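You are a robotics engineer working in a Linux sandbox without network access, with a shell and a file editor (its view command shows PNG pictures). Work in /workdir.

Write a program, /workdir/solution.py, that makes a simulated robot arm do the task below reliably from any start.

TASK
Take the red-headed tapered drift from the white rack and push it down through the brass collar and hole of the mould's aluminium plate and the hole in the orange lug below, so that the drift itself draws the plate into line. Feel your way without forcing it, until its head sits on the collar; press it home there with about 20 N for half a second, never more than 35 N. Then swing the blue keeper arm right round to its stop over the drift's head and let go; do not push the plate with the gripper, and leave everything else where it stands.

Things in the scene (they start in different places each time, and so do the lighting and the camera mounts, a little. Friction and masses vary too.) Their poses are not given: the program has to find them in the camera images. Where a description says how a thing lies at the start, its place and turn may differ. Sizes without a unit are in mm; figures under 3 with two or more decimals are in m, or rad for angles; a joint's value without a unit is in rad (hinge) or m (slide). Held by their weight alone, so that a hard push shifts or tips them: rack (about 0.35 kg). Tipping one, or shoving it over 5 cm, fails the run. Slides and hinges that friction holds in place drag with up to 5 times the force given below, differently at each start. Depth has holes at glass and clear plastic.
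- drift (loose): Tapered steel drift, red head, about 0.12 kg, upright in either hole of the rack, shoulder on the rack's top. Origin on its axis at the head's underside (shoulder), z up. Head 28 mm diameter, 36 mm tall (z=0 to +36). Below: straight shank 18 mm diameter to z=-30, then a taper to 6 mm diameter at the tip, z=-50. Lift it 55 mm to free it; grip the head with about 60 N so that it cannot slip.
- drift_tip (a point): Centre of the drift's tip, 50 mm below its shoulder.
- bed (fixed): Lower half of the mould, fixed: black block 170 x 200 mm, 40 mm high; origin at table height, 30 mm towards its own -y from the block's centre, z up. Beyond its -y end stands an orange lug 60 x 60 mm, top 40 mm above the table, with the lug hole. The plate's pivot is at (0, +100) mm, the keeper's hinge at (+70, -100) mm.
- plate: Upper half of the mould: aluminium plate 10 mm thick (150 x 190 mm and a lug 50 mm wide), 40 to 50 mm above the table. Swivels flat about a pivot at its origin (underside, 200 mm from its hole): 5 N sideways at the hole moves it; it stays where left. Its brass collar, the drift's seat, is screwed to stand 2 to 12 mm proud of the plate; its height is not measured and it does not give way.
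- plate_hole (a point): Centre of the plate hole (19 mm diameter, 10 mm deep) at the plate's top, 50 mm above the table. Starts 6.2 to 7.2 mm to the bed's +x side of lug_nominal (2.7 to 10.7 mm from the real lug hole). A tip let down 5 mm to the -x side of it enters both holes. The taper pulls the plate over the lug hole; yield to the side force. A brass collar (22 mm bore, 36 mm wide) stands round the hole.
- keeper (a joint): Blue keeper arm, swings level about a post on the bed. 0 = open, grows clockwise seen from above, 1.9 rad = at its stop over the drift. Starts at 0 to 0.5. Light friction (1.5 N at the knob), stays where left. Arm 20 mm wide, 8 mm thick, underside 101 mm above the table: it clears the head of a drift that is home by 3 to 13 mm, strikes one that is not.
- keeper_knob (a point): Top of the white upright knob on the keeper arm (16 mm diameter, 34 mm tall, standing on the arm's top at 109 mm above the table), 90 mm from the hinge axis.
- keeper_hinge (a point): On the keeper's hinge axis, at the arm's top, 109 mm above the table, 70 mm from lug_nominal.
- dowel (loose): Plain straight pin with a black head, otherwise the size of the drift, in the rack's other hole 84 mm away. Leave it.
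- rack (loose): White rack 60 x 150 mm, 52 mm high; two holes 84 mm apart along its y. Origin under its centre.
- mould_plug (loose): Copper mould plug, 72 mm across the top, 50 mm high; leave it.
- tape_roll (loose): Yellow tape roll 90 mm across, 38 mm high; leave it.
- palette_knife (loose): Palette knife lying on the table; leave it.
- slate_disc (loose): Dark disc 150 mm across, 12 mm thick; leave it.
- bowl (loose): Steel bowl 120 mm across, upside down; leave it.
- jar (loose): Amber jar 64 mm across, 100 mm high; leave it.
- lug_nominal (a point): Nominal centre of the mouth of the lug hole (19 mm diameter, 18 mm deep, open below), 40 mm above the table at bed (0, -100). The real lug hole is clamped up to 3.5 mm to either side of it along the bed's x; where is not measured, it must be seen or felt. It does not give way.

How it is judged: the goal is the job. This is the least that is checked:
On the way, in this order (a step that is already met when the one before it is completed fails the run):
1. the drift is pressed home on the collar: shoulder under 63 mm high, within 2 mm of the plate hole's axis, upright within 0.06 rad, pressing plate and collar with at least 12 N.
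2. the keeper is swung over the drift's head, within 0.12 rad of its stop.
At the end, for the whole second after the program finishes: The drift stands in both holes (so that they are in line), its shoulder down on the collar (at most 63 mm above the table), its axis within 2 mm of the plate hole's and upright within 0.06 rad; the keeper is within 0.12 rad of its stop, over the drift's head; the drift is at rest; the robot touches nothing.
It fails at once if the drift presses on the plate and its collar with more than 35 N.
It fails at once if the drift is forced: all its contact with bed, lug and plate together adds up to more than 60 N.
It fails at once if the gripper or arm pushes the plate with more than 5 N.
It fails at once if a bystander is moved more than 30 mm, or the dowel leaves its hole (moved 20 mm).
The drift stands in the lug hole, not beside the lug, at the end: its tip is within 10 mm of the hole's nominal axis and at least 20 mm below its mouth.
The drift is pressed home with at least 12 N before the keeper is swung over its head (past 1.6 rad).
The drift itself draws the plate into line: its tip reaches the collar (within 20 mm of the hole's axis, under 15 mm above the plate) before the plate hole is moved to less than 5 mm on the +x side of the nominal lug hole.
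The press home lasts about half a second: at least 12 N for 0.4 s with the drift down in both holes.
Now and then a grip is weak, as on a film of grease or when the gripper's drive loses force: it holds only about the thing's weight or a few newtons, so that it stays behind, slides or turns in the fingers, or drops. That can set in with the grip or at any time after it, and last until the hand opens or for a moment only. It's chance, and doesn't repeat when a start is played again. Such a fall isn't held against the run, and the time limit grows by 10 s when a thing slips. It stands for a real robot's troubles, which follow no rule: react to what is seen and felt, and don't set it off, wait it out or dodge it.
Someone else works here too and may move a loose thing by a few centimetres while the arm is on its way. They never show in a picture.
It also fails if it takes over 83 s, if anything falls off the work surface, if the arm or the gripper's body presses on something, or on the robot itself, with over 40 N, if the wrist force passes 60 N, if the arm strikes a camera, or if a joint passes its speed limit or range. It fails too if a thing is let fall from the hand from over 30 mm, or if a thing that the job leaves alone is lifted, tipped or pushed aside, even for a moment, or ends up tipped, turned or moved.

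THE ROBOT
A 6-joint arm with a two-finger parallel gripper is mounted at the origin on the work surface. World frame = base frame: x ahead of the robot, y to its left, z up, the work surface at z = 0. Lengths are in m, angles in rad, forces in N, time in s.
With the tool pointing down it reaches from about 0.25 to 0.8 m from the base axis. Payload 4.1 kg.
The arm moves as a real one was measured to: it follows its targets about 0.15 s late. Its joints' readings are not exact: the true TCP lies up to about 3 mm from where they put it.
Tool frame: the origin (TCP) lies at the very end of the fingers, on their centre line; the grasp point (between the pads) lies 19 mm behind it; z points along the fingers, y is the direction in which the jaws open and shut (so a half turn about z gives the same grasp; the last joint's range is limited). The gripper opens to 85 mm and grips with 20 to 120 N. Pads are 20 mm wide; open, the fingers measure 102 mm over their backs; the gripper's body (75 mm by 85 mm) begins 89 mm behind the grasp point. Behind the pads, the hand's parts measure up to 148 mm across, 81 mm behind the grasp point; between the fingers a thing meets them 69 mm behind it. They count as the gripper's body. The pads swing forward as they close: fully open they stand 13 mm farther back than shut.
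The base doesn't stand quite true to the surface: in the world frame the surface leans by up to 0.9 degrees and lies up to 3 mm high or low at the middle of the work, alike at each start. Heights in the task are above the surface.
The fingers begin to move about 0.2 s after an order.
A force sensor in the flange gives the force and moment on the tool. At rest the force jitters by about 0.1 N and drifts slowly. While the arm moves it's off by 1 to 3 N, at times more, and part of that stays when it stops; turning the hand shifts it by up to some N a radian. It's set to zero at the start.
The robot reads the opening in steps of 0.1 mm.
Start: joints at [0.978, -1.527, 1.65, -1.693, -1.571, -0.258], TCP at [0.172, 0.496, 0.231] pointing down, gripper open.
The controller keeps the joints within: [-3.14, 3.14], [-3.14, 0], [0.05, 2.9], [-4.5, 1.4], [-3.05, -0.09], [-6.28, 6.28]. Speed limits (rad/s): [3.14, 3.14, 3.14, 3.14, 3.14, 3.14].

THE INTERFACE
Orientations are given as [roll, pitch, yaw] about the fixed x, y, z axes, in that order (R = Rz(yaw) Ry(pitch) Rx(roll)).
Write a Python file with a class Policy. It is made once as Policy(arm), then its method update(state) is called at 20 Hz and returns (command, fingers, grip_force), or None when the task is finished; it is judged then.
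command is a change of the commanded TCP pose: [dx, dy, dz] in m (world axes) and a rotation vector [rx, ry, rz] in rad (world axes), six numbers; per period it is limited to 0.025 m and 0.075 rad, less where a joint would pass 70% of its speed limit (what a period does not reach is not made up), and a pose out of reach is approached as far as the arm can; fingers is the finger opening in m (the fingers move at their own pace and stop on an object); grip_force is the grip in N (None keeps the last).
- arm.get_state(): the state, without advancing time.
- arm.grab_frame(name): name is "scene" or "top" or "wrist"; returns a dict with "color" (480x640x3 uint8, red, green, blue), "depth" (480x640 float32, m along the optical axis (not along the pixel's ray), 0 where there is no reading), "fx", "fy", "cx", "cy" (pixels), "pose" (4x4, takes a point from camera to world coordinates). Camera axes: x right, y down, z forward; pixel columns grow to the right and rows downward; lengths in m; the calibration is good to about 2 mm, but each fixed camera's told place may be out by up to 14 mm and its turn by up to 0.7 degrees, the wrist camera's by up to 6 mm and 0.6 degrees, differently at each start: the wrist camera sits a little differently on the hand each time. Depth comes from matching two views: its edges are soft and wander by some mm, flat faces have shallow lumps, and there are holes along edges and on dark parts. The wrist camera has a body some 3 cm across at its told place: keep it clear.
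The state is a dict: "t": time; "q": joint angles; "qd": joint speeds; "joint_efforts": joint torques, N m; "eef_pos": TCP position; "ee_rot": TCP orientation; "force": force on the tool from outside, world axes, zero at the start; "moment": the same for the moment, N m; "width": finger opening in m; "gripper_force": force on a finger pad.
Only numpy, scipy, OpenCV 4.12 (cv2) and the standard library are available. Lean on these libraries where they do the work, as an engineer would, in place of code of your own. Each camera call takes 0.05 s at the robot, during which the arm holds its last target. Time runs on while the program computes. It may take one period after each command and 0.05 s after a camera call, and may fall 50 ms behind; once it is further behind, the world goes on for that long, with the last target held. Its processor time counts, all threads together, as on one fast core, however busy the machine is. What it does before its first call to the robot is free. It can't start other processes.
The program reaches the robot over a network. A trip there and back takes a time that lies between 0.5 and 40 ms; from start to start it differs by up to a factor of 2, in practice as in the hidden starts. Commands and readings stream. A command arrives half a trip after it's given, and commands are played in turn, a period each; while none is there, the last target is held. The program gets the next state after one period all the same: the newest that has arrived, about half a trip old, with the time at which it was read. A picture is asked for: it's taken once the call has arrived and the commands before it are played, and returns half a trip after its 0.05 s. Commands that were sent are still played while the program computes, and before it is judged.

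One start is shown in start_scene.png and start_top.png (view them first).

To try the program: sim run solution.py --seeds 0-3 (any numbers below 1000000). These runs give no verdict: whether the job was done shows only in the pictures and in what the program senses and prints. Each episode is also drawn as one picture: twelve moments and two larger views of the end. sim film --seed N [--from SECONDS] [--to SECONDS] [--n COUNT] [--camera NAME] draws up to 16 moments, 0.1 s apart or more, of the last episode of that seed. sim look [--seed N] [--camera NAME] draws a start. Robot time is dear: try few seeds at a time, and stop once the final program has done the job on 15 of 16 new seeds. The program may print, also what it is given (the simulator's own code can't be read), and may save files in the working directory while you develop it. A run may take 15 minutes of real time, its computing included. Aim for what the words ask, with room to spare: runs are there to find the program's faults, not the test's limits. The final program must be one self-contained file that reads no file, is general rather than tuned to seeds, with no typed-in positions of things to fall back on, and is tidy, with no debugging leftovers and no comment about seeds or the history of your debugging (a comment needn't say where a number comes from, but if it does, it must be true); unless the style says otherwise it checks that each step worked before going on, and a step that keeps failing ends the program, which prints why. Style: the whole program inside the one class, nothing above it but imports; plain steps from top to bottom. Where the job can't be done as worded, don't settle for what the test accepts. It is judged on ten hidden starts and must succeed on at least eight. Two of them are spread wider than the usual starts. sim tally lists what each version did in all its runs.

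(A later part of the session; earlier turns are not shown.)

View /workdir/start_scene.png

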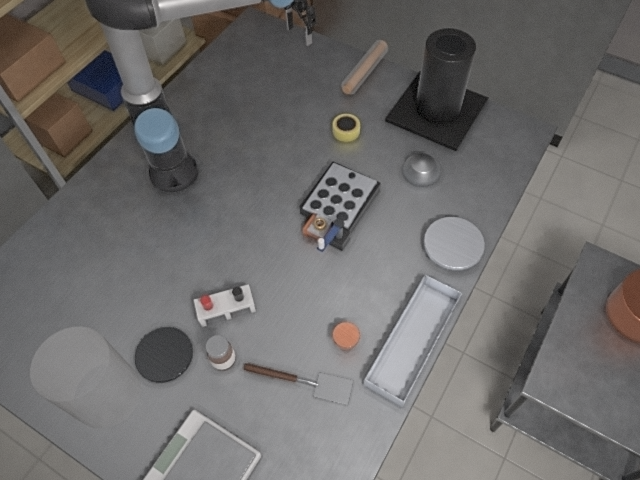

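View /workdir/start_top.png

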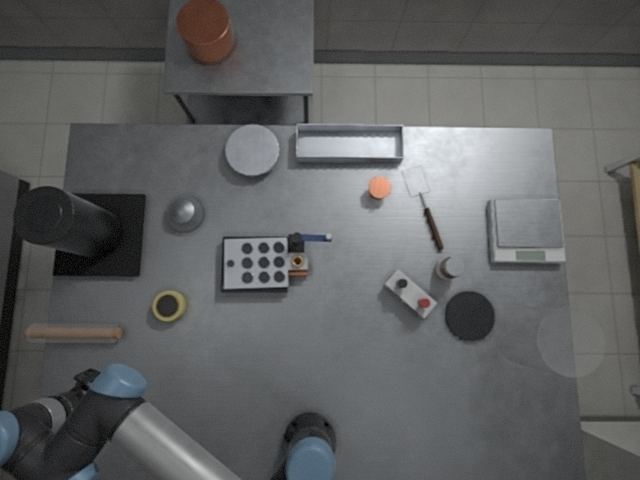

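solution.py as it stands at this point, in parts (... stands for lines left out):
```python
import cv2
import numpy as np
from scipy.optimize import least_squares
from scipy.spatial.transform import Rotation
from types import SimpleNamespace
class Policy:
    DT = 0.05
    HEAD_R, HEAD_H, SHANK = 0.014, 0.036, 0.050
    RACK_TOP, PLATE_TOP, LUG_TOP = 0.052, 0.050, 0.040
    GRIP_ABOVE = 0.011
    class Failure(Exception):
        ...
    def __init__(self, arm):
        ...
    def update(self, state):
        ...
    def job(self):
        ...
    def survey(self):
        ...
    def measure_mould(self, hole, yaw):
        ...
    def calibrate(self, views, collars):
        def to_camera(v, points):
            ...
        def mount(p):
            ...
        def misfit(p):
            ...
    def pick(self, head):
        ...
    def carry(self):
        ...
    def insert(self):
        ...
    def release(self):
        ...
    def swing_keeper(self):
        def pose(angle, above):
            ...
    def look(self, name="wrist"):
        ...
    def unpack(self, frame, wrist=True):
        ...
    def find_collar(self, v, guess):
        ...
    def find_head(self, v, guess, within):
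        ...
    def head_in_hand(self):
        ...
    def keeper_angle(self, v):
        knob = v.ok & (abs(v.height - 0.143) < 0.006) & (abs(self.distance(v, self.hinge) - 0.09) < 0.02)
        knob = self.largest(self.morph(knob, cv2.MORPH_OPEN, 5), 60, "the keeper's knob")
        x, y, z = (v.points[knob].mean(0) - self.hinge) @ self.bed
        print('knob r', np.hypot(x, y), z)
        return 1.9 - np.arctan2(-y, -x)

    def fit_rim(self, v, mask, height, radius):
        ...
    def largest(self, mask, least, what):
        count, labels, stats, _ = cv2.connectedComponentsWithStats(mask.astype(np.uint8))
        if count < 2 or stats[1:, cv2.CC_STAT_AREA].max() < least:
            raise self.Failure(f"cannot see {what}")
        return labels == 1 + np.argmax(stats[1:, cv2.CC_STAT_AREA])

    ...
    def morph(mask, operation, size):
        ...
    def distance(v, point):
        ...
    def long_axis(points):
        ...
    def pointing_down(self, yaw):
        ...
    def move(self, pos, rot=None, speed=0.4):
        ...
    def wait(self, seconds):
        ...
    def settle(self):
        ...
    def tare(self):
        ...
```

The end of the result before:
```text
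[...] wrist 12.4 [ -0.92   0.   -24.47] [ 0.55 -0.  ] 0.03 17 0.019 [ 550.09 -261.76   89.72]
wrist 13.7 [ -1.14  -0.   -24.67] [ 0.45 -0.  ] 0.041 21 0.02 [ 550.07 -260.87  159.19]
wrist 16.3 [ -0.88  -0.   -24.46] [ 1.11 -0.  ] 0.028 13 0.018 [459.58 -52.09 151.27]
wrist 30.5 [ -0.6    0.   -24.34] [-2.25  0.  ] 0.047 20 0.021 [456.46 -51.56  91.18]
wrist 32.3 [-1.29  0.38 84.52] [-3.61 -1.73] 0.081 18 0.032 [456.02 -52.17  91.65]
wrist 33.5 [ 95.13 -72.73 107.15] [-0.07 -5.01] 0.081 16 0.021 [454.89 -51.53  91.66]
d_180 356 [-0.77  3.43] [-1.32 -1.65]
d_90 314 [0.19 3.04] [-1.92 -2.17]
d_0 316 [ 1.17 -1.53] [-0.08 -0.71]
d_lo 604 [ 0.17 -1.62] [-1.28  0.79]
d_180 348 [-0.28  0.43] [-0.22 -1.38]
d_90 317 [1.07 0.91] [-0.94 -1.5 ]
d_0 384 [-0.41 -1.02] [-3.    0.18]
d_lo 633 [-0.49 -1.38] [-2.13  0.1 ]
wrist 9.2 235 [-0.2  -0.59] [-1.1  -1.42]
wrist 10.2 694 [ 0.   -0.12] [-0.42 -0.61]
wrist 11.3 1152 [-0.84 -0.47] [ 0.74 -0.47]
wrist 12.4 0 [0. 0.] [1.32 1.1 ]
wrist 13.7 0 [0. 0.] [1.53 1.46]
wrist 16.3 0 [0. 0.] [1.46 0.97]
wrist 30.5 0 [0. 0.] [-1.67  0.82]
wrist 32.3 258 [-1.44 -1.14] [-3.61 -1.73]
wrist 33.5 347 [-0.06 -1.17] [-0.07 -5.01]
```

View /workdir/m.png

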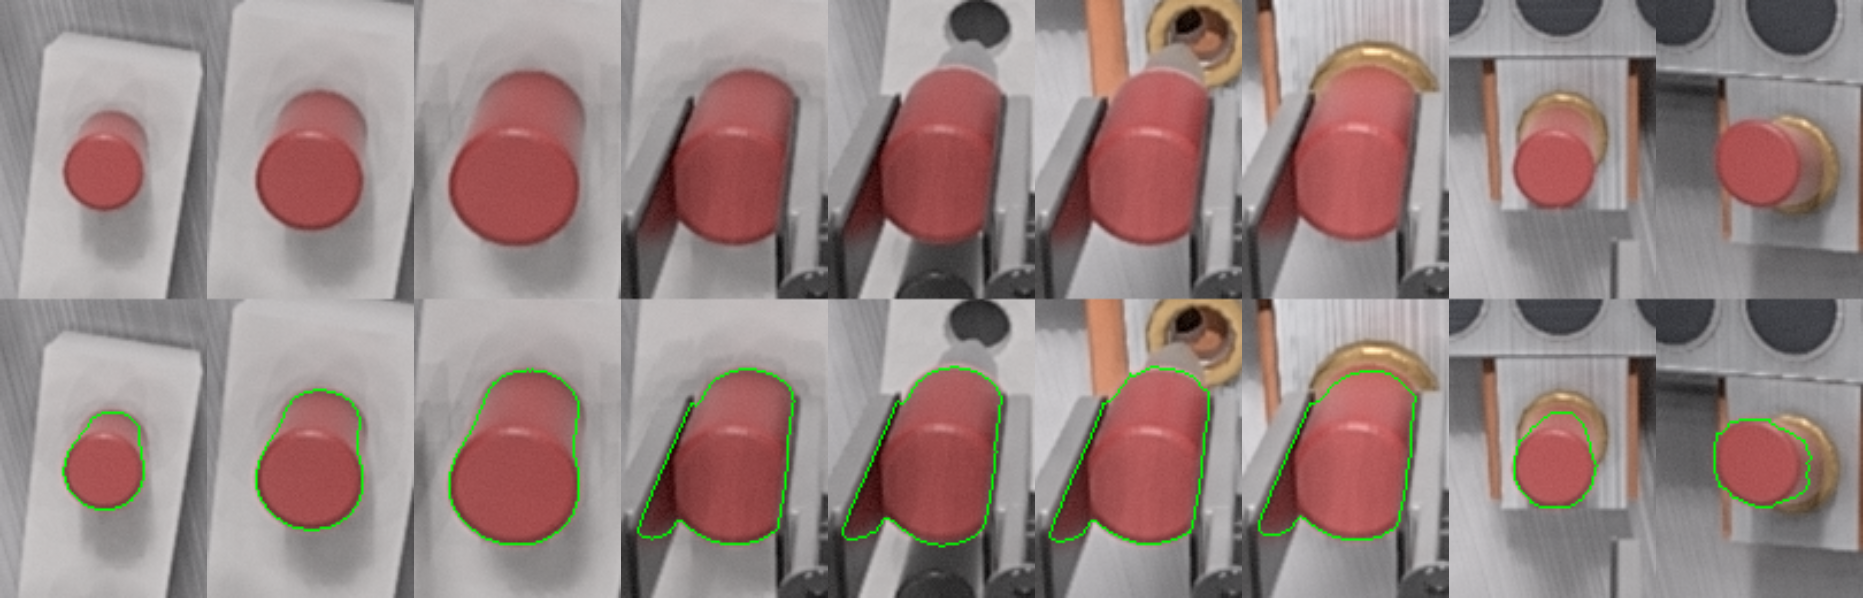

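```bash
cd /workdir; cat > solution.py <<'E'
"""Seat the tapered drift in the mould, press it home and swing the keeper over it."""
from types import SimpleNamespace

import cv2
import numpy as np
from scipy.optimize import least_squares
from scipy.spatial.transform import Rotation


class Policy:
    """Every step is a generator that yields once per control period.

    The hand's orientation is a yaw about the table's normal and a pitch about the jaws' axis.
    The drift's pose is the centre of its head's top and the unit axis from there to the tip.
    """

    DT = 0.05
    HEAD_RADIUS, HEAD_HEIGHT, SHANK, WEIGHT = 0.014, 0.036, 0.050, 1.2
    RACK_TOP, PLATE_TOP, LUG_TOP, KEEPER_TOP, KNOB_TOP = 0.052, 0.050, 0.040, 0.109, 0.143
    PLATE_OFFSET = 0.0067       # plate hole from the nominal lug hole at the start, along the bed's x
    KNOB_REACH, KEEPER_STOP = 0.090, 1.9
    GRIP_DEPTH = 0.025          # fingertips below the head's top
    SAFE_HEIGHT = 0.175         # clears the keeper's knob
    GRIP_FORCE, PRESS_FORCE = 60.0, 20.0

    class Failure(Exception):
        """The job cannot go on."""

    class Setback(Exception):
        """The drift is not where it should be: find it again and carry on from there."""

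    def __init__(self, arm):
        cv2.setNumThreads(1)
        self.arm = arm
        self.pos = self.rot = self.rack_mouth = None
        self.pitch, self.fingers = 0.0, 0.085
        self.up = np.array([0.0, 0.0, 1.0])
        self.mount_fix, self.depth_scale = np.eye(4), 1.0
        self.steps = self.job()

    def update(self, state):
        self.state = state
        if self.pos is None:
            self.pos, self.yaw = np.array(state["eef_pos"]), state["ee_rot"][2]
            self.rot = Rotation.from_euler("xyz", state["ee_rot"])
        pos, rot = self.pos.copy(), self.rot
        try:
            next(self.steps)
        except StopIteration:
            return None
        except self.Failure as why:
            print(f"Stopped: {why}.")
            return None
        return np.r_[self.pos - pos, (self.rot * rot.inv()).as_rotvec()], self.fingers, self.GRIP_FORCE

    # ---- The job

    def job(self):
        hole, yaw = self.survey()
        yield from self.measure_mould(hole, yaw)
        yield from self.seat_drift()
        yield from self.swing_keeper()
        print("Done: the drift is home and the keeper is over it.")

    def survey(self):
        """Rough place of the plate hole and turn of the mould, from the top camera."""
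        view = self.look("top")
        keeper = view.blue & view.bench & (view.height > 0.08) & (view.height < 0.13)
        keeper = np.median(view.points[self.largest(keeper, 15, "the keeper")], 0)
        slab = view.bench & (abs(view.height - self.PLATE_TOP) < 0.02) & (self.distance(view, keeper) < 0.36)
        return self.find_slab(view, slab, keeper, "the mould")

    def measure_mould(self, hole, yaw):
        """Look at the collar from three sides: this calibrates the wrist camera and places the mould."""
        views, collars = [], []
        for turn, above in ((0, 0.20), (np.pi / 2, 0.125), (np.pi, 0.125)):
            yield from self.move(hole + above * self.up, yaw + turn)
            yield from self.settle()
            views.append(self.look())
            if not collars:
                hole, yaw = self.find_plate(views[0], hole)
            hole, _ = self.find_collar(views[-1], hole)
            collars.append(hole)
        self.calibrate(views, collars)

        views = [self.unpack(view.frame) for view in views]
        collars, prouds = zip(*(self.find_collar(view, hole) for view in views))
        self.collar, self.proud = np.mean(collars, 0), np.mean(prouds)
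        print('collar', self.collar, self.proud, np.ptp(collars, axis=0), self.mount_fix[:3, 3], self.depth_scale)  #DBG
        if np.ptp(collars, axis=0).max() > 0.004:
            raise self.Failure("the views of the collar disagree")
        self.up = np.mean([view.up for view in views], 0)
        self.bed_yaw = self.find_plate(views[0], self.collar)[1] - self.PLATE_OFFSET / 0.200
        self.bed = self.orientation(self.bed_yaw, 0).as_matrix() * [1, -1, -1]
        self.grip_yaw = self.bed_yaw + np.pi / 2     # the jaws centre the drift along the bed's x
        self.hinge = self.collar + self.bed @ [0.070 - self.PLATE_OFFSET, 0, self.KEEPER_TOP - self.PLATE_TOP - self.proud]
        self.keeper_start = self.keeper_angle(views[0])
        # Where the tip enters the plate hole and the lug hole, from the collar's first place in bed axes.
        self.plate_aim, self.lug_aim = np.array([-0.0035, 0.0]), np.array([-0.0055, 0.0])

    def seat_drift(self):
        """Bring the drift home from wherever it is, and again after any slip."""
        for _ in range(8):
            try:
                if self.holding():
                    yield from self.put_in_rack()
                top, axis = yield from self.find_drift()
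                if self.stands_in_mould(top, axis):
                    yield from self.grip_in_mould(top)
                elif self.stands_in_rack(top, axis):
                    yield from self.pick(top, axis)
                    yield from self.carry()
                else:
                    yield from self.pick(top, axis)
                    continue
                yield from self.insert()
                yield from self.let_go()
                yield from self.check_home()
                return
            except self.Setback as what:
                print(f"At {self.state['t']:.1f} s {what}.")
                if not self.holding():
                    yield from self.let_go()
        raise self.Failure("the drift could not be seated in eight tries")

    def find_drift(self):
        """Hover over the drift and return its pose once it is at rest."""
        place = yield from self.spot_drift()
        for _ in range(8):
            yield from self.move(np.r_[place[:2], self.SAFE_HEIGHT], self.grip_yaw, 0)
            yield from self.settle()
            self.overview = self.look()
            top, axis = self.find_head(self.overview, place, 0.15)
            self.up = self.overview.up
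            if self.stands_in_rack(top, axis) and np.linalg.norm((top - place)[:2]) < 0.04:
                return top, axis
            if np.linalg.norm(top - place) < 0.003:
                return top, axis
            place = top
        raise self.Failure("the drift does not come to rest")

    def spot_drift(self):
        """Rough place of the red head, from the first camera that sees it."""
        for _ in range(3):
            for camera, least in (("wrist", 150), ("top", 10), ("scene", 10)):
                view = self.look(camera)
                red = self.blob(view.red & view.bench & (view.height < 0.14), least)
                if red is not None:
                    return np.median(view.points[red], 0)
            yield from self.move(self.pos + [-0.04, 0.08, 0.05])
            yield from self.settle()
        raise self.Failure("cannot see the drift")

    def pick(self, top, axis):
        """Grip the head, upright or not, and draw the drift clear."""
        self.fingers = 0.048
        yaw, pitch = self.clearest_grasp(top, axis)
        if abs(yaw - self.yaw) + pitch > 0.1:
            yield from self.move(np.r_[self.grasp_point(top, axis, yaw, pitch, 0.04)[:2], self.SAFE_HEIGHT], yaw, pitch)
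        for _ in range(4):
            yield from self.move(self.grasp_point(top, axis, yaw, pitch, 0.04), yaw, pitch)
            yield from self.settle()
            before, (top, axis) = top, self.find_head(self.look(), top, 0.08)
            print('pick', top, axis, yaw, pitch)  #DBG
            if np.linalg.norm(top - before) > 0.015:
                raise self.Setback("the drift had been moved")
            if np.linalg.norm(top - before) < 0.005:
                break
        if self.stands_in_rack(top, axis):
            self.rack_mouth = top + self.HEAD_HEIGHT * axis
        elif self.rack_mouth is None:
            raise self.Failure("the drift does not stand in the rack")
        yield from self.reach(self.grasp_point(top, axis, yaw, pitch, 0))
        self.held_axis = self.rot.inv().apply(axis)
        yield from self.close()
        yield from self.withdraw()

    def carry(self):
        """Bring the upright drift from over the rack to just over the collar."""
        self.check_upright()
        if self.held_top[2] > 0.004 - self.GRIP_DEPTH:
            raise self.Setback("the drift slid down in the fingers")
        self.up = self.bed[:, 2]
        yield from self.move(np.r_[self.pos[:2], self.SAFE_HEIGHT + self.SHANK])
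        yield from self.move(np.r_[self.collar[:2], self.pos[2]], self.grip_yaw, 0)
        for above in (0.025, 0.003):
            yield from self.move(self.collar + self.bed @ [*self.plate_aim, above] - self.tip_offset())
            yield from self.settle()
            self.check_upright()
        yield from self.tare()

    def grip_in_mould(self, top):
        """Take hold again of a drift that stands in the holes."""
        self.fingers = 0.048
        self.up = self.bed[:, 2]
        height = (top - self.collar) @ self.up
        yield from self.move(self.collar + self.bed @ [*self.lug_aim, height + 0.015], self.grip_yaw, 0)
        yield from self.settle()
        yield from self.reach(self.pos - (0.015 + self.GRIP_DEPTH) * self.up)
        self.held_axis = np.array([0.0, 0.0, 1.0])
        yield from self.close()
        self.check_upright(in_hole=True)
        self.zero = self.zero + self.WEIGHT * self.up * -1

    def insert(self):
        """Feel the drift down through both holes, yielding sideways, and press it home."""
        plate, lug, seat = -self.proud, self.LUG_TOP - self.PLATE_TOP - self.proud, -self.SHANK
        depths, pressed, regrips, stalls = [], 0, 0, 0
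        while pressed < 0.5 / self.DT:
            force = (self.state["force"] - self.zero) @ self.bed
            tip = (self.state["eef_pos"] + self.tip_offset() - self.collar) @ self.bed
            target = (self.pos + self.tip_offset() - self.collar) @ self.bed
            self.trace.append(np.r_[self.state['t'], target * 1000, tip * 1000, force, self.state['width'] * 1000, self.state['gripper_force']])  #DBG
            at_seat, in_lug = tip[2] < seat + 0.0035, tip[2] < lug - 0.002
            depths.append(tip[2])

            if at_seat:
                down = np.clip(0.00014 * (self.PRESS_FORCE + 1 - force[2]), -0.003, 0.0025)
            else:
                down = 0.007 * (1 - force[2] / 26) if in_lug else 0.005 * (1 - force[2] / 18)
            # The taper wedges against the lug: lean on the plate's side so that the lug carries less.
            side = force[:2] - [0.6 * max(force[2] - 3, 0) * (not at_seat), 0]
            side = 0.0003 * (side - np.clip(side, -1.0, 1.0)) * (not at_seat or force[2] < 6)
            if in_lug:
                self.plate_aim, self.lug_aim = tip[:2], tip[:2]
            else:
                aim = self.lug_aim if tip[2] < plate - 0.001 else self.plate_aim
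                side[0] = np.clip((aim[0] - target[0]) / self.DT, -0.003, 0.003)
            self.pos = self.pos + self.bed @ [*side, -down] * self.DT
            pressed = pressed + 1 if at_seat and force[2] > self.PRESS_FORCE - 2 else 0
            yield

            stalled = not at_seat and len(depths) > 20 and depths[-20] - tip[2] < 0.0003
            if (len(depths) % 10 == 0 or stalled or not self.holding()) and self.slipped():
                regrips += 1
                if regrips > 3:
                    raise self.Failure("the drift keeps sliding in the fingers")
                if tip[2] < plate - 0.002:
                    yield from self.regrip()
                depths, pressed = [], 0
            elif stalled:
                stalls += 1
                if stalls > 4:
                    raise self.Failure("the drift will not go down without forcing")
                print(f"At {self.state['t']:.1f} s the drift met an edge: easing off.")
                yield from self.move(self.pos + 0.003 * self.up, speed=0.02)
                if tip[2] > plate - 0.003:
                    self.plate_aim = self.plate_aim + [0.002, 0]
                elif not in_lug:
                    self.lug_aim = self.lug_aim - [0.0015, 0]
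                depths = []
            elif tip[2] < seat - 0.004 or len(depths) > 25 / self.DT:
                raise self.Failure("the drift's head does not bear on the collar")
        print('pressed', self.state['t'], tip * 1000, force)  #DBG
        yield from self.move(self.pos + (target[2] < tip[2]) * (tip[2] - target[2] + 0.0003) * self.up)
        yield from self.wait(0.15)

    def regrip(self):
        """Open the fingers just enough to keep the head between them, and grip it afresh."""
        print(f"At {self.state['t']:.1f} s the drift slid in the fingers: gripping again.")
        self.fingers = 0.034
        yield from self.wait(0.5)
        top, _ = self.head_in_hand()
        if top[2] > -0.003 or abs(top[0]) > 0.006:
            raise self.Setback("the drift left the fingers")
        yield from self.move(self.state["eef_pos"] - (top[2] + self.GRIP_DEPTH) * self.up, speed=0.04)
        yield from self.settle()
        yield from self.close()
        self.check_upright(in_hole=True)

    def put_in_rack(self):
        """Stand a drift that is held askew in its hole in the rack, to pick it squarely from there."""
        self.held_top, self.held_axis = self.head_in_hand()
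        tip = self.pos + self.tip_offset()
        if np.linalg.norm((tip - self.collar)[:2]) < 0.02 and tip[2] < self.collar[2] + 0.005:
            yield from self.withdraw()
        pitch = -np.arctan2(self.held_axis[0], self.held_axis[2])
        if abs(pitch - self.pitch) > 0.1 or np.linalg.norm((tip - self.rack_mouth)[:2]) > 0.01:
            yaw = self.grip_yaw
            if abs(pitch) > 0.3:        # lean the hand towards the robot's base
                yaw = self.unwrap(np.arctan2(*(np.sign(pitch) * self.rack_mouth[1::-1])))
            yield from self.move(np.r_[self.pos[:2], self.SAFE_HEIGHT + self.SHANK])
            yield from self.move(np.r_[self.rack_mouth[:2], self.pos[2]], yaw, pitch)
            yield from self.settle()
            self.held_top, self.held_axis = self.head_in_hand()
        for shift in ((0, 0), (1, 0), (-1, 0), (0, 1), (0, -1)):
            yield from self.move(self.rack_mouth + 0.006 * np.r_[shift, 1] - self.tip_offset())
            yield from self.settle()
            yield from self.tare()
            if (yield from self.feel_along(-0.012 * self.up, 0.007)):
                break
            yield from self.move(self.pos + 0.006 * self.up)
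        else:
            raise self.Failure("the drift will not go back into the rack")
        yield from self.feel_along(-0.030 * self.up, 0.015)
        yield from self.let_go()

    def check_home(self):
        yield from self.move(*self.knob_pose(self.keeper_start, 0.08))
        yield from self.settle()
        top, _ = self.find_head(self.look(), self.collar, 0.06)
        x, y, z = (top - self.collar) @ self.bed
        print('home', np.array([x, y, z]) * 1000)  #DBG
        if abs(z - self.HEAD_HEIGHT) > 0.003 or np.hypot(x + self.PLATE_OFFSET, y) > 0.008:
            raise self.Setback("the drift was not home")

    def swing_keeper(self):
        """Push the knob round between the half-open fingers until the stop is felt."""
        for attempt in range(4):
            yield from self.settle()
            angle = self.keeper_angle(self.look())
            print('keeper', angle)  #DBG
            if angle > self.KEEPER_STOP - 0.06:
                return
            if attempt == 3:
                raise self.Failure("the keeper does not reach its stop")
            yield from self.move(*self.knob_pose(angle, 0.045))
            yield from self.move(*self.knob_pose(angle, 0.013), speed=0.1)
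            self.fingers = 0.020
            yield from self.wait(0.4)
            yield from self.tare()
            drag = []
            while angle < self.KEEPER_STOP + 0.12:
                near_stop = angle > self.KEEPER_STOP - 0.06
                push = self.rot.inv().apply(self.state["force"] - self.zero)[1]
                self.trace2.append(np.r_[self.state['t'], angle, self.rot.inv().apply(self.state['force'] - self.zero)])  #DBG
                if abs(push) > 25 or (near_stop and push > np.median(drag[-8:]) + 4):
                    break
                drag.append(push)
                angle += (0.08 if near_stop else 0.55) * self.DT
                self.command(*self.knob_pose(angle, 0.013))
                yield
            yield from self.move(*self.knob_pose(angle - 0.03, 0.013))
            yield from self.let_go(0.08)

    def knob_pose(self, angle, above):
        """Hand position and yaw over the keeper's arm at the knob, the jaws across the arm."""
        left = self.KEEPER_STOP - angle
        arm = [-self.KNOB_REACH * np.cos(left), -self.KNOB_REACH * np.sin(left), above]
        return self.hinge + self.bed @ arm, self.bed_yaw + left

    # ---- Holding the drift

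    def clearest_grasp(self, top, axis):
        """The yaw and pitch at which the hand stays clearest of what stands round the drift."""
        lean = np.arccos(np.clip(-axis @ self.up, -1, 1))
        heading = self.unwrap(np.arctan2(axis[1], axis[0]))
        if lean < 0.05:
            options = [(self.grip_yaw + turn, 0.0) for turn in (0, 0.5, -0.5, 1.0, -1.0, 1.57)]
        else:
            options = [(heading, min(lean, pitch)) for pitch in (0.8, 0.6, 1.0)]
        view = self.overview
        points = view.points[view.ok & (view.height > 0.004) & (view.height < 0.15) & (self.distance(view, top) < 0.2)]
        points = points[np.linalg.norm(np.cross(points - top, axis), axis=1) > self.HEAD_RADIUS + 0.006]

        def clashes(option):
            x, y, z = self.orientation(*option).inv().apply(points - self.grasp_point(top, axis, *option, 0)).T
            behind = [0.0, 0.035, 0.055, 0.100, 0.110]
            inside = ((z < 0) & (abs(x) < np.interp(-z, behind, [0.015, 0.015, 0.022, 0.026, 0.048]))
                      & (abs(y) < np.interp(-z, behind, [0.038, 0.038, 0.052, 0.070, 0.070])))
            return inside.sum() // 20
        return min(options, key=clashes)

    def grasp_point(self, top, axis, yaw, pitch, back):
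        """TCP position for a grip on the head, less deep the more the hand lies across the drift."""
        forward = self.orientation(yaw, pitch).apply([0, 0, 1])
        beyond = self.GRIP_DEPTH - self.HEAD_HEIGHT / 2 - 0.006 * np.linalg.norm(np.cross(forward, axis))
        return top + self.HEAD_HEIGHT / 2 * axis + (beyond - back) * forward

    def reach(self, goal):
        """Slide the open fingers over the head, feeling the last few millimetres."""
        forward = self.rot.apply([0, 0, 1])
        yield from self.move(goal - 0.036 * forward)
        yield from self.move(goal - 0.006 * forward, speed=0.07)
        yield from self.settle()
        yield from self.tare()
        if not (yield from self.feel_along(0.006 * forward, 0.01)):
            yield from self.move(self.pos - 0.005 * forward)
        yield from self.settle()

    def close(self):
        self.fingers = 0.015
        yield from self.wait(0.7)
        if not self.holding():
            raise self.Setback("the fingers missed the drift")
        self.held_top, _ = self.head_in_hand()

    def withdraw(self):
        """Draw the drift out of a hole along its axis, or straight up if it lies flat."""
        axis = self.rot.apply(self.held_axis)
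        yield from self.move(self.pos + 0.062 * (-axis if axis[2] < -0.7 else self.up), speed=0.12)
        yield from self.settle()

    def let_go(self, back=0.05):
        self.fingers = 0.044
        yield from self.wait(0.5)
        if self.pos[2] < self.SAFE_HEIGHT:
            yield from self.move(self.pos - self.rot.apply([0, 0, back]))
        yield from self.move(np.r_[self.pos[:2], max(self.pos[2], self.SAFE_HEIGHT)])

    def holding(self):
        return self.fingers < 0.016 and self.state["width"] > 0.019

    def tip_offset(self):
        return self.rot.apply(self.held_top + (self.HEAD_HEIGHT + self.SHANK) * self.held_axis)

    def check_upright(self, in_hole=False):
        """Measure how the drift sits in the fingers; it must still point the way they do."""
        if not self.holding():
            raise self.Setback("the drift left the fingers")
        top, axis = self.head_in_hand()
        if abs(axis[0]) > (0.12 if in_hole else 0.07) or abs(top[0]) > 0.003:
            raise self.Setback("the drift turned in the fingers")
        self.held_top, self.held_axis = top, np.array([0.0, 0.0, 1.0])

    def slipped(self):
        before = self.held_top
        self.check_upright(in_hole=True)
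        if abs(self.held_top[2] - before[2]) > 0.002:
            return True
        self.held_top = before
        return False

    def stands_in_rack(self, top, axis):
        at_height = abs(top @ self.up - self.overview.level - self.RACK_TOP - self.HEAD_HEIGHT) < 0.006
        return at_height and axis @ self.up < -0.999 and np.linalg.norm(top - self.collar) > 0.08

    def stands_in_mould(self, top, axis):
        x, y, z = (top - self.collar) @ self.bed - [*self.lug_aim, 0]
        return abs(x) < 0.007 and abs(y) < 0.003 and z > self.HEAD_HEIGHT - 0.004 and axis @ self.up < -0.95

    # ---- Seeing

    def look(self, camera="wrist"):
        return self.unpack(self.arm.grab_frame(camera), camera == "wrist")

    def unpack(self, frame, wrist=True):
        """Each pixel's ray, world point, height over the table and colour class."""
        view = SimpleNamespace(frame=frame, pose=frame["pose"] @ self.mount_fix if wrist else frame["pose"])
        depth = frame["depth"] * np.float32(self.depth_scale if wrist else 1)
        rows, cols = np.indices(depth.shape, np.float32)
        rays = cv2.merge([(cols - float(frame["cx"])) / float(frame["fx"]),
                          (rows - float(frame["cy"])) / float(frame["fy"]), np.ones_like(rows)])
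        view.rays = cv2.transform(rays, view.pose[:3, :3])
        view.points = cv2.transform(rays * depth[..., None], view.pose[:3])
        view.ok = depth > 0
        reach = self.distance(view, (0, 0))
        view.bench = view.ok & (reach > 0.2) & (reach < 0.9) & (view.points[..., 0] > 0) & (view.points[..., 2] > -0.04)

        sample = view.points[::6, ::6][view.bench[::6, ::6] & (view.points[::6, ::6, 2] < 0.03)].astype(float)
        if len(sample) < 100:
            raise self.Failure("cannot see the table")
        terms = np.c_[sample[:, :2], np.ones(len(sample))]
        plane = [0, 0, np.median(sample[:, 2])]
        for band in (0.012, 0.006, 0.004, 0.002):
            flat = abs(terms @ plane - sample[:, 2]) < band * (1 if wrist else 2)
            plane = np.linalg.lstsq(terms[flat], sample[flat, 2], rcond=None)[0]
        view.table = sample[flat]
        view.up = np.r_[-plane[:2], 1] / np.linalg.norm(np.r_[plane[:2], 1])
        view.level = plane[2] * view.up[2]
        view.height = view.points @ view.up.astype(np.float32) - float(view.level)

        colour = cv2.GaussianBlur(frame["color"], (3, 3), 0) if wrist else frame["color"]
        hue, saturation, value = cv2.split(cv2.cvtColor(colour, cv2.COLOR_RGB2HSV))
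        view.redness = cv2.subtract(colour[..., 0], colour[..., 1]) * ((hue < 6) | (hue > 168))
        view.red = ((hue < 4) | (hue > 172)) & (saturation > 80) & (value > 45)
        view.blue = (hue > 100) & (hue < 125) & (saturation > 80) & (value > 30)
        view.brass = (hue > 11) & (hue < 35) & (saturation > 55) & (value > 40)
        return view

    def calibrate(self, views, collars):
        """Fit the wrist camera's tilt, level shift and depth scale so that all views agree."""
        def in_camera(view, points):
            return (points - view.pose[:3, 3]) @ view.pose[:3, :3]

        def mount_fix(p):
            fix = np.eye(4)
            fix[:3, :3] = Rotation.from_rotvec(p[0:2] @ level_axes).as_matrix()
            fix[:3, 3] = p[2:4] @ level_axes
            return fix

        def misfit(p):
            scale, collar, slope, level = p[4], p[5:7], p[7:9], p[9]
            errors = []
            for view, points in zip(views, seen):
                pose = view.pose @ mount_fix(p)
                world = scale * points @ pose[:3, :3].T + pose[:3, 3]
                errors += [5 * (world[0, :2] - collar), world[1:, 2] - world[1:, :2] @ slope - level]
            return np.concatenate(errors)

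        level_axes = views[0].pose[:2, :3]
        seen = [in_camera(view, np.vstack([collar, view.table[::1 + len(view.table) // 600]]))
                for view, collar in zip(views, collars)]
        fit = least_squares(misfit, np.r_[0, 0, 0, 0, 1, collars[0][:2], 0, 0, 0], method="lm").x
        self.mount_fix, self.depth_scale = mount_fix(fit), fit[4]

    def find_slab(self, view, mask, lug_end, what):
        """Plate hole and yaw from the oblong of the mould's body, given a point beyond its lug end."""
        size = int(0.085 * view.frame["fx"] / np.median(view.frame["depth"][mask])) | 1 if mask.any() else 1
        body = self.largest(self.morph(self.morph(mask, cv2.MORPH_CLOSE, 5), cv2.MORPH_OPEN, size), 1500, what)
        points = view.points[body & mask]
        centre, (a, b), degrees = cv2.minAreaRect(np.ascontiguousarray(points[:, :2]))
        angle = np.radians(degrees + (90 if b > a else 0))
        along = np.array([np.cos(angle), np.sin(angle)])
        along *= np.sign(along @ (centre - lug_end[:2]))
        print(what, a, b, centre - 0.125 * along)  #DBG
        return np.r_[centre - 0.125 * along, np.median(points[:, 2])], np.arctan2(-along[0], along[1])

    def find_plate(self, view, hole):
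        top = view.ok & (abs(view.height - self.PLATE_TOP) < 0.005) & (self.distance(view, hole) < 0.28)
        return self.find_slab(view, top, hole, "the plate")

    def find_collar(self, view, guess):
        """Centre of the collar's top, and how far it stands proud of the plate."""
        ring = view.brass & view.ok & (view.height > 0.047) & (view.height < 0.068) & (self.distance(view, guess) < 0.035)
        ring = self.largest(self.morph(ring, cv2.MORPH_CLOSE, 3), 150, "the collar")
        height = np.percentile(view.height[ring & view.ok], 60)
        centre = self.fit_rim(view, view.brass & self.morph(ring, cv2.MORPH_DILATE, 5), height, 0.018)
        around = self.distance(view, centre)
        plate = view.ok & (around > 0.021) & (around < 0.05) & (abs(view.height - self.PLATE_TOP) < 0.004)
        return centre, height - np.median(view.height[plate])

    def head_outline(self, view, guess, within):
        """Pixels of the red head near a point, out to where the red has faded by half."""
        core = self.blob(view.red & view.ok & (self.distance(view, guess) < within) & (view.height < 0.3), 150)
        if core is None:
            raise self.Setback("the drift was not where expected")
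        faded = view.redness > 0.45 * np.median(view.redness[core])
        return self.blob(faded & self.morph(core, cv2.MORPH_DILATE, 21), 1)

    def find_head(self, view, guess, within):
        """Pose of a drift that stands, leans or lies."""
        mask = self.head_outline(view, guess, within)
        points, rays = view.points[self.morph(mask, cv2.MORPH_ERODE, 7) & view.ok], self.edge_rays(view, mask)
        starts = [-view.up] + [np.array([np.cos(a), np.sin(a), 0]) for a in (0, 1.05, 2.1)]
        _, centre, axis = min((self.fit_cylinder(view, points, rays, start) for start in starts), key=lambda fit: fit[0])
        print('  head', _, centre, axis)  #DBG
        if abs(axis @ view.up) > 0.985:
            heights = points @ view.up - view.level
            height = np.median(heights[heights > np.percentile(heights, 80) - 0.003])
            return self.fit_rim(view, mask, height, self.HEAD_RADIUS), -view.up
        if abs(axis @ view.up) > 0.6:
            axis *= -np.sign(axis @ view.up)
        else:
            near = view.points[view.ok & (self.distance(view, centre) < 0.06)] - centre
            along = near @ axis
            shank = (abs(abs(along) - 0.036) < 0.012) & (np.linalg.norm(np.cross(near, axis), axis=1) < 0.011)
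            axis *= 1 if np.sum(np.sign(along[shank])) > 0 else -1
        return centre - self.HEAD_HEIGHT / 2 * axis, axis

    def head_in_hand(self):
        """Pose of the held drift in the tool frame; the jaws keep it in their middle plane."""
        view, tcp, tool = self.look(), self.state["eef_pos"], self.rot.as_matrix()
        eye = view.pose[:3, 3]
        mask = self.head_outline(view, tcp, 0.04)
        points, rays = view.points[self.morph(mask, cv2.MORPH_ERODE, 7) & view.ok], self.edge_rays(view, mask)
        # Towards the pads the head is hidden by one and mirrored in the other.
        points = points[abs((points - tcp) @ tool[:, 1]) < 0.009]
        if len(points) < 50:
            raise self.Setback("the drift left the fingers")
        rays = rays[abs((eye + rays * np.linalg.norm(points.mean(0) - eye) - tcp) @ tool[:, 1]) < 0.009]
        _, centre, axis = self.fit_cylinder(view, points, rays, tool @ self.held_axis, (tcp, tool[:, 1]))
        print('  inhand %.1f' % self.state['t'], (centre - self.HEAD_HEIGHT / 2 * axis - tcp) @ tool * 1000, '%.3f' % (axis @ tool)[0], self.state['width'], '%.0f' % self.state['gripper_force'])  #DBG
        return (centre - self.HEAD_HEIGHT / 2 * axis - tcp) @ tool, axis @ tool

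    def keeper_angle(self, view):
        knob = view.ok & (abs(view.height - self.KNOB_TOP) < 0.006)
        knob &= abs(self.distance(view, self.hinge) - self.KNOB_REACH) < 0.02
        knob = self.largest(self.morph(knob, cv2.MORPH_OPEN, 5), 60, "the keeper's knob")
        x, y, _ = (view.points[knob].mean(0) - self.hinge) @ self.bed
        print('knob r', np.hypot(x, y))  #DBG
        return self.KEEPER_STOP - np.arctan2(-y, -x)

    def fit_rim(self, view, mask, height, radius):
        """Centre of an upright cylinder's top, from the side of its outline away from the camera."""
        eye, rays = view.pose[:3, 3], self.edge_rays(view, mask)
        edge = (eye + rays * ((height + view.level - eye @ view.up) / (rays @ view.up))[:, None])[:, :2]
        away = edge.mean(0) - eye[:2]
        away /= np.linalg.norm(away)
        far = edge[edge @ away > np.max(edge @ away) - 1.15 * radius]
        radius -= 0.5 * (eye[2] - height) / view.frame["fx"]      # outline pixels lie just inside the edge
        centre = least_squares(lambda c: 1000 * (np.linalg.norm(far - c, axis=1) - radius),
                               far.mean(0) - 0.6 * radius * away, loss="cauchy", f_scale=0.5, x_scale=0.001).x
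        return np.r_[centre, (height + view.level - centre @ view.up[:2]) / view.up[2]]

    def fit_cylinder(self, view, points, rays, start, plane=None):
        """Cost, centre and axis of the head that bears the points and is grazed by the rays."""
        def pose(p):
            centre, axis = p[:3] / 1000, start + p[3:] @ across / 20
            if plane is not None:
                origin, normal = plane
                centre, axis = centre - normal * ((centre - origin) @ normal), axis - normal * (axis @ normal)
            return centre, axis / np.linalg.norm(axis)

        def gap(where, centre, axis):
            along = (where - centre) @ axis
            radial = np.sqrt(np.maximum(np.sum((where - centre) ** 2, -1) - along ** 2, 0))
            return np.maximum(radial - self.HEAD_RADIUS, abs(along) - self.HEAD_HEIGHT / 2)

        def misfit(p):
            grazing = gap(samples, *pose(p)).min(1) + 0.5 * distance / view.frame["fx"]
            return 1000 * np.r_[grazing, 0.5 * gap(points, *pose(p))]

        eye, points = view.pose[:3, 3], points[::1 + len(points) // 200].astype(float)
        distance = np.linalg.norm(points.mean(0) - eye)
        samples = eye + rays[::2, None] * np.linspace(distance - 0.02, distance + 0.045, 66)[:, None]
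        across = np.linalg.svd(start[None])[2][1:]
        middle = eye + (points.mean(0) - eye) * (1 + 0.013 / distance)
        fit = least_squares(misfit, np.r_[1000 * middle, 0, 0], loss="soft_l1", f_scale=0.4, max_nfev=30, ftol=1e-4)
        return (fit.cost, *pose(fit.x))

    @staticmethod
    def edge_rays(view, mask):
        contours = cv2.findContours(mask.astype(np.uint8), cv2.RETR_EXTERNAL, cv2.CHAIN_APPROX_NONE)[0]
        cols, rows = max(contours, key=cv2.contourArea)[:, 0].T
        rays = view.rays[rows, cols].astype(float)
        return rays / np.linalg.norm(rays, axis=1)[:, None]

    @staticmethod
    def blob(mask, least):
        """The mask's largest connected part, or None if that has under `least` pixels."""
        _, labels, stats, _ = cv2.connectedComponentsWithStats(mask.astype(np.uint8))
        areas = stats[1:, cv2.CC_STAT_AREA]
        return labels == 1 + np.argmax(areas) if areas.max(initial=0) >= least else None

    def largest(self, mask, least, what):
        part = self.blob(mask, least)
        if part is None:
            raise self.Failure(f"cannot see {what}")
        return part

    @staticmethod
    def morph(mask, operation, size):
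        kernel = cv2.getStructuringElement(cv2.MORPH_ELLIPSE, (size, size))
        return cv2.morphologyEx(mask.astype(np.uint8), operation, kernel) > 0

    @staticmethod
    def distance(view, point):
        """Each pixel's level distance from a point."""
        return cv2.magnitude(view.points[..., 0] - float(point[0]), view.points[..., 1] - float(point[1]))

    # ---- Moving

    def orientation(self, yaw, pitch):
        return Rotation.from_rotvec(np.cross([0, 0, 1], self.up)) * Rotation.from_euler("ZXY", [yaw, np.pi, pitch])

    def unwrap(self, yaw):
        return (yaw - self.grip_yaw + np.pi) % (2 * np.pi) + self.grip_yaw - np.pi

    def command(self, pos, yaw, pitch=0.0):
        self.pos, self.yaw, self.pitch, self.rot = pos, yaw, pitch, self.orientation(yaw, pitch)

    def move(self, pos, yaw=None, pitch=None, speed=0.4):
        """Move in a straight line with a smooth start and stop, watching a held drift."""
        start = np.r_[self.pos, self.yaw, self.pitch]
        change = np.r_[pos, self.yaw if yaw is None else yaw, self.pitch if pitch is None else pitch] - start
        way, turn = np.linalg.norm(change[:3]), np.linalg.norm(change[3:])
        seconds = max(1.5 * way / speed, 1.5 * turn / 1.3, np.sqrt(4 * way), self.DT)
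        for s in np.linspace(0, 1, int(np.ceil(seconds / self.DT)) + 1)[1:]:
            now = start + s * s * (3 - 2 * s) * change
            self.command(now[:3], *now[3:])
            yield

    def feel_along(self, way, speed):
        """Move slowly, yielding sideways; stop and return False on meeting resistance."""
        direction = way / np.linalg.norm(way)
        periods = int(np.ceil(np.linalg.norm(way) / speed / self.DT))
        for _ in range(periods):
            force = self.state["force"] - self.zero
            if -force @ direction > 4:
                self.pos = np.array(self.state["eef_pos"])
                yield
                return False
            side = force - direction * (force @ direction)
            self.pos = self.pos + way / periods + 0.0004 * (side - np.clip(side, -1.0, 1.0)) * self.DT
            yield
        return True

    def wait(self, seconds):
        for _ in range(round(seconds / self.DT)):
            yield

    def settle(self):
        for _ in range(15):
            yield
            if np.linalg.norm(self.state["eef_pos"] - self.pos) < 0.0003 and np.abs(self.state["qd"]).max() < 0.01:
                return

    def tare(self):
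        readings = []
        for _ in range(4):
            yield
            readings.append(self.state["force"])
        self.zero = np.mean(readings, 0)
E
cat solution.py wrap.txt > dev.py; sim run dev.py --seeds 3-6
```

```text
seed 3: stopped at 42.82 s: the program stopped with an error, or used up its computing time (42.82 s, 0.14 s of it while the program computed)
  peaks (forces smoothed over 0.04 s; joint_speed as a share of its limit): {'wrist_N': 21.07, 'joint_speed': 0.4}
  printed:
    Traceback (most recent call last):
      File "/workdir/dev.py", line 715, in update
        pickle.dump(dict(fr=self.fr,log=self.log,trace=self.trace,trace2=self.trace2,v={k:v for k,v in vars(self).items() if isinstance(v,(np.ndarray,float))}),open(n,'wb'))
        ~~~~~~~~~~~^^^^^^^^^^^^^^^^^^^^^^^^^^^^^^^^^^^^^^^^^^^^^^^^^^^^^^^^^^^^^^^^^^^^^^^^^^^^^^^^^^^^^^^^^^^^^^^^^^^^^^^^^^^^^^^^^^^^^^^^^^^^^^^^^^^^^^^^^^^^^^^^^^^^^^^^^^
    OSError: [Errno 27] File too large
    the mould 0.17200757563114166 0.2547869384288788 [0.5976 0.0951]
    the plate 0.15246950089931488 0.18829397857189178 [0.612 0.119]
    collar [0.6106 0.1291 0.0598] 0.007790163 [0.0006 0.0007 0.0001] [-0.0009  0.0027  0.0008] 0.9931933803079409
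    the plate 0.1508162021636963 0.1965007185935974 [0.6106 0.1222]
    knob r 0.08888644311761673
      head 15.363630538083237 [ 0.4986 -0.1604  0.0746] [-0.0032 -0.066  -0.9978]
      head 17.39114625258166 [ 0.4988 -0.1596  0.0746] [-0.0108 -0.0477 -0.9988]
    pick [ 0.499  -0.1585  0.0925] [-0.0037 -0.0136 -0.9999] 1.648874121195674 0.0
      inhand 13.6 [ -0.2738   0.     -24.158 ] -0.024 0.023842000000000002 60
      inhand 14.8 [ -0.3538   0.     -24.108 ] -0.023 0.023842000000000002 59
      inhand 17.6 [ -0.2047  -0.     -24.0471] -0.014 0.023842000000000002 59
      inhand 18.4 [ -0.3146  -0.     -24.1064] -0.008 0.023842000000000002 59
      inhand 19.1 [  0.0729  -0.     -24.1041] -0.024 0.023842000000000002 59
      inhand 19.7 [ -0.0789  -0.     -24.006 ] -0.012 0.023842000000000002 59
      inhand 20.3 [ -0.2796  -0.     -23.9341] -0.010 0.023842000000000002 59
      inhand 20.8 [ -0.5988  -0.     -23.8966] 0.000 0.023842000000000002 59
      inhand 21.4 [ -0.3719  -0.     -24.0537] -0.005 0.023842000000000002 59
      inhand 22.0 [ -0.1727  -0.     -24.078 ] -0.009 0.023842000000000002 59
      inhand 22.5 [ -0.5012  -0.     -24.07  ] 0.001 0.023842000000000002 59
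      inhand 23.1 [ -0.3696  -0.     -24.0403] -0.000 0.023842000000000002 59
      inhand 23.7 [ -0.318  -0.    -23.908] -0.011 0.023842000000000002 59
      inhand 24.2 [ -0.2959  -0.     -24.0344] -0.009 0.023842000000000002 59
      inhand 24.8 [ -0.4951  -0.     -23.9659] -0.002 0.023842000000000002 59
      inhand 25.4 [  0.1832  -0.     -24.1458] -0.028 0.023842000000000002 59
      inhand 25.9 [ -0.1967  -0.     -23.9376] -0.020 0.023842000000000002 59
      inhand 26.5 [ -0.1722  -0.     -24.0744] -0.018 0.023842000000000002 60
      inhand 27.1 [ -0.0754   0.     -23.9833] -0.023 0.023842000000000002 60
      inhand 27.6 [ -0.2304  -0.     -24.0474] -0.019 0.023842000000000002 60
      inhand 28.2 [ -0.4098   0.     -23.9559] -0.012 0.023842000000000002 59
      inhand 28.8 [ -0.373   -0.     -23.9794] -0.020 0.023842000000000002 59
      inhand 29.3 [ -0.1326  -0.     -24.1014] -0.035 0.023842000000000002 59
      inhand 29.9 [  0.0639  -0.     -24.1709] -0.047 0.023842000000000002 59
      inhand 30.4 [  0.1291  -0.     -24.1372] -0.052 0.023842000000000002 60
      inhand 31.0 [  0.0754   0.     -24.253 ] -0.051 0.023842000000000002 61
      inhand 31.6 [ -0.2528  -0.     -24.1514] -0.043 0.023842000000000002 61
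    pressed 31.875 [ -6.7125   0.2507 -49.7204] [-9.0917  1.1309 19.9907]
      head 19.975601679097192 [0.602  0.1278 0.0789] [-0.052  -0.0072 -0.9986]
    home [-7.4457 -1.0631 36.9951]
    knob r 0.08888513189005183
    keeper 0.002681565281027698
    knob r 0.08859389635692676
    keeper 1.8965675531449324
    Done: the drift is home and the keeper is over it.
    d/r_1799219744294067335.pkl
seed 4: stopped at 45.15 s: the program stopped with an error, or used up its computing time (45.15 s, 0.15 s of it while the program computed)
  peaks (forces smoothed over 0.04 s; joint_speed as a share of its limit): {'wrist_N': 20.76, 'joint_speed': 0.4}
  printed:
    Traceback (most recent call last):
      File "/workdir/dev.py", line 715, in update
        pickle.dump(dict(fr=self.fr,log=self.log,trace=self.trace,trace2=self.trace2,v={k:v for k,v in vars(self).items() if isinstance(v,(np.ndarray,float))}),open(n,'wb'))
        ~~~~~~~~~~~^^^^^^^^^^^^^^^^^^^^^^^^^^^^^^^^^^^^^^^^^^^^^^^^^^^^^^^^^^^^^^^^^^^^^^^^^^^^^^^^^^^^^^^^^^^^^^^^^^^^^^^^^^^^^^^^^^^^^^^^^^^^^^^^^^^^^^^^^^^^^^^^^^^^^^^^^^
    OSError: [Errno 27] File too large
    the mould 0.2540145814418793 0.1643362194299698 [0.5879 0.019 ]
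    the plate 0.18686747550964355 0.15145595371723175 [0.6076 0.028 ]
    collar [0.6066 0.0391 0.0553] 0.009865678 [0.0001 0.0004 0.0006] [-0.0008  0.0034  0.001 ] 0.9963828359840327
    the plate 0.1950717717409134 0.15090635418891907 [0.6067 0.0326]
    knob r 0.08960472748079915
      head 26.32749340726395 [ 0.5349 -0.422   0.0702] [-0.0337 -0.1038 -0.994 ]
      head 17.842224678571508 [ 0.535 -0.421  0.07 ] [-0.0546 -0.0678 -0.9962]
    pick [ 0.5362 -0.4199  0.0878] [-0.0048 -0.0132 -0.9999] 1.352731540085244 0.0
      inhand 13.6 [ -0.085   -0.     -24.6041] -0.036 0.024497 61
      inhand 14.8 [  0.1121  -0.     -24.7421] -0.052 0.024497 60
      inhand 18.2 [  0.2733   0.     -24.7516] 0.010 0.026462000000000003 24
      inhand 18.9 [  0.1758  -0.     -24.6826] 0.008 0.026462000000000003 24
      inhand 19.7 [  0.0531  -0.     -24.6171] 0.012 0.026462000000000003 24
      inhand 20.2 [  0.361   -0.     -24.6804] 0.004 0.026462000000000003 24
      inhand 20.8 [  0.4647  -0.     -24.6822] -0.004 0.026462000000000003 24
      inhand 21.4 [  0.2198  -0.     -24.6515] 0.005 0.026462000000000003 24
      inhand 21.9 [  0.0877   0.     -24.7773] 0.007 0.026462000000000003 24
      inhand 22.5 [  0.0994   0.     -24.6086] 0.003 0.026462000000000003 24
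      inhand 23.1 [  0.4139  -0.     -24.6582] -0.004 0.026462000000000003 24
      inhand 23.6 [  0.0578  -0.     -24.7347] 0.013 0.026462000000000003 24
      inhand 24.2 [  0.1443  -0.     -24.6221] 0.002 0.026462000000000003 24
      inhand 24.8 [  0.1914   0.     -24.6693] -0.006 0.026462000000000003 24
      inhand 25.3 [  0.2735  -0.     -24.6824] -0.005 0.026462000000000003 24
      inhand 25.9 [  0.1437  -0.     -24.6563] 0.003 0.026462000000000003 24
      inhand 26.5 [  0.2387   0.     -24.8163] -0.015 0.026462000000000003 24
      inhand 27.0 [  0.2084   0.     -24.7489] -0.024 0.026462000000000003 24
      inhand 27.6 [  0.4671   0.     -24.744 ] -0.042 0.026462000000000003 24
      inhand 28.2 [  0.305   -0.     -24.6743] -0.026 0.026462000000000003 23
      inhand 28.7 [  0.2609   0.     -24.6686] -0.024 0.026462000000000003 23
      inhand 29.3 [  0.5303  -0.     -24.7257] -0.033 0.026462000000000003 23
      inhand 29.9 [  0.255   -0.     -24.6684] -0.033 0.026462000000000003 23
      inhand 30.4 [  0.283    0.     -24.8495] -0.028 0.026462000000000003 24
      inhand 31.0 [ -0.353    0.     -25.6317] -0.018 0.026462000000000003 24
      inhand 31.6 [ -0.1231  -0.     -26.8712] -0.020 0.026462000000000003 25
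    At 31.6 s the drift slid in the fingers: gripping again.
      inhand 32.1 [ -0.5105  -0.     -27.6499] -0.005 0.03406 0
      inhand 33.2 [ -0.3934   0.     -24.366 ] -0.026 0.024497 61
      inhand 33.2 [  0.0031   0.     -24.5505] -0.036 0.024497 61
      inhand 33.9 [ -0.1241  -0.     -24.6262] -0.031 0.024497 62
      inhand 34.5 [ -0.352    0.     -24.5723] -0.022 0.024497 62
      inhand 35.0 [ -0.1532  -0.     -24.6722] -0.028 0.024497 62
    pressed 35.0167 [ -1.9776  -0.2429 -49.4954] [-6.1742 -1.4673 19.9042]
      head 21.39720863128568 [0.6003 0.0394 0.0743] [-0.0963  0.0215 -0.9951]
    home [-4.0184 -1.5588 36.6715]
    knob r 0.09099790681523826
    keeper 0.42855740016908084
    knob r 0.08808588598132941
    keeper 1.9007389559529424
    Done: the drift is home and the keeper is over it.
    d/r_1799219751778970187.pkl
seed 5: stopped at 41.44 s: the program stopped with an error, or used up its computing time (41.44 s, 0.09 s of it while the program computed)
  peaks (forces smoothed over 0.04 s; joint_speed as a share of its limit): {'wrist_N': 21.23, 'joint_speed': 0.4}
  printed:
    Traceback (most recent call last):
      File "/workdir/dev.py", line 715, in update
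        pickle.dump(dict(fr=self.fr,log=self.log,trace=self.trace,trace2=self.trace2,v={k:v for k,v in vars(self).items() if isinstance(v,(np.ndarray,float))}),open(n,'wb'))
        ~~~~~~~~~~~^^^^^^^^^^^^^^^^^^^^^^^^^^^^^^^^^^^^^^^^^^^^^^^^^^^^^^^^^^^^^^^^^^^^^^^^^^^^^^^^^^^^^^^^^^^^^^^^^^^^^^^^^^^^^^^^^^^^^^^^^^^^^^^^^^^^^^^^^^^^^^^^^^^^^^^^^^
    OSError: [Errno 27] File too large
    the mould 0.16804265975952148 0.2493579238653183 [0.4439 0.0303]
    the plate 0.15296725928783417 0.18999619781970978 [0.4522 0.0426]
    collar [0.4446 0.0533 0.0577] 0.010197703 [0.0004 0.0004 0.0004] [-0.0013  0.0059  0.0017] 0.9939891167923858
    the plate 0.15201245248317719 0.20186378061771393 [0.4449 0.0488]
    knob r 0.08837884203673316
      head 14.206986663348216 [ 0.4377 -0.2298  0.0702] [-0.0236 -0.0523 -0.9983]
      head 15.091394316335943 [ 0.438  -0.2291  0.0701] [-0.0087 -0.0421 -0.9991]
    pick [ 0.4384 -0.2282  0.088 ] [-0.0044 -0.0131 -0.9999] 1.7676255727562566 0.0
      inhand 13.4 [ -0.5045  -0.     -24.4795] 0.005 0.024366000000000002 60
      inhand 14.6 [ -0.4431   0.     -24.5827] 0.005 0.024366000000000002 59
      inhand 17.3 [ -0.3541   0.     -24.4096] 0.012 0.024366000000000002 59
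      inhand 18.0 [ -0.2937  -0.     -24.458 ] 0.006 0.024366000000000002 59
      inhand 18.8 [ -0.3954  -0.     -24.2841] 0.006 0.024366000000000002 59
      inhand 19.4 [ -0.3516  -0.     -24.3057] 0.005 0.024366000000000002 59
      inhand 19.9 [ -0.6535   0.     -24.3216] 0.018 0.024366000000000002 59
      inhand 20.5 [ -0.5472  -0.     -24.2488] 0.011 0.024366000000000002 59
      inhand 21.1 [ -0.5401  -0.     -24.3665] 0.013 0.024366000000000002 59
      inhand 21.6 [ -0.2144  -0.     -24.2967] 0.000 0.024366000000000002 59
      inhand 22.2 [ -0.2363  -0.     -24.3412] 0.001 0.024366000000000002 59
      inhand 22.8 [ -0.1569   0.     -24.4248] -0.002 0.024366000000000002 59
      inhand 23.3 [ -0.2343   0.     -24.5452] 0.000 0.024366000000000002 59
      inhand 23.9 [ -0.5193   0.     -24.2493] 0.006 0.024366000000000002 59
      inhand 24.4 [ -0.2764  -0.     -24.4041] -0.002 0.024366000000000002 59
      inhand 25.0 [ -0.4688   0.     -24.4278] 0.006 0.024366000000000002 59
      inhand 25.6 [ -0.4908   0.     -24.2762] 0.007 0.024366000000000002 59
      inhand 26.1 [ -0.4344   0.     -24.3917] 0.003 0.024366000000000002 59
      inhand 26.7 [ -0.2411   0.     -24.3789] -0.007 0.024366000000000002 59
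      inhand 27.3 [ -0.4474  -0.     -24.4143] 0.005 0.024366000000000002 60
      inhand 27.8 [ -0.4905  -0.     -24.3176] 0.002 0.024366000000000002 60
      inhand 28.4 [ -0.3564   0.     -24.4083] -0.014 0.024366000000000002 59
      inhand 29.0 [ -0.3165   0.     -24.3507] -0.025 0.024366000000000002 59
      inhand 29.5 [ -0.1388  -0.     -24.4329] -0.042 0.024366000000000002 59
      inhand 30.1 [ -0.1695   0.     -24.4443] -0.044 0.024366000000000002 60
      inhand 30.7 [ -0.1653   0.     -24.6305] -0.029 0.024366000000000002 61
    pressed 30.9333 [ -5.1403  -0.1008 -49.4012] [-8.6092  1.9868 21.2748]
      head 27.67386245730176 [0.4362 0.0521 0.0773] [-0.1572 -0.0298 -0.9871]
    home [-5.4257 -0.0394 37.1866]
    knob r 0.08848263975479558
    keeper 0.12422684607478329
    knob r 0.08849202602560821
    keeper 1.8963170920614307
    Done: the drift is home and the keeper is over it.
    d/r_1799219735872891711.pkl
seed 6: ran (1.36 s)
  peaks (forces smoothed over 0.04 s; joint_speed as a share of its limit): {'wrist_N': 0.02, 'joint_speed': 0.0}
  printed:
    Stopped: cannot see the keeper.
    d/r_1799219637420451467.pkl
seed 3 drawn, picture: /workdir/pics/film_11_3.png
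seed 4 drawn, picture: /workdir/pics/film_11_4.png
seed 5 drawn, picture: /workdir/pics/film_11_5.png
4 run
```

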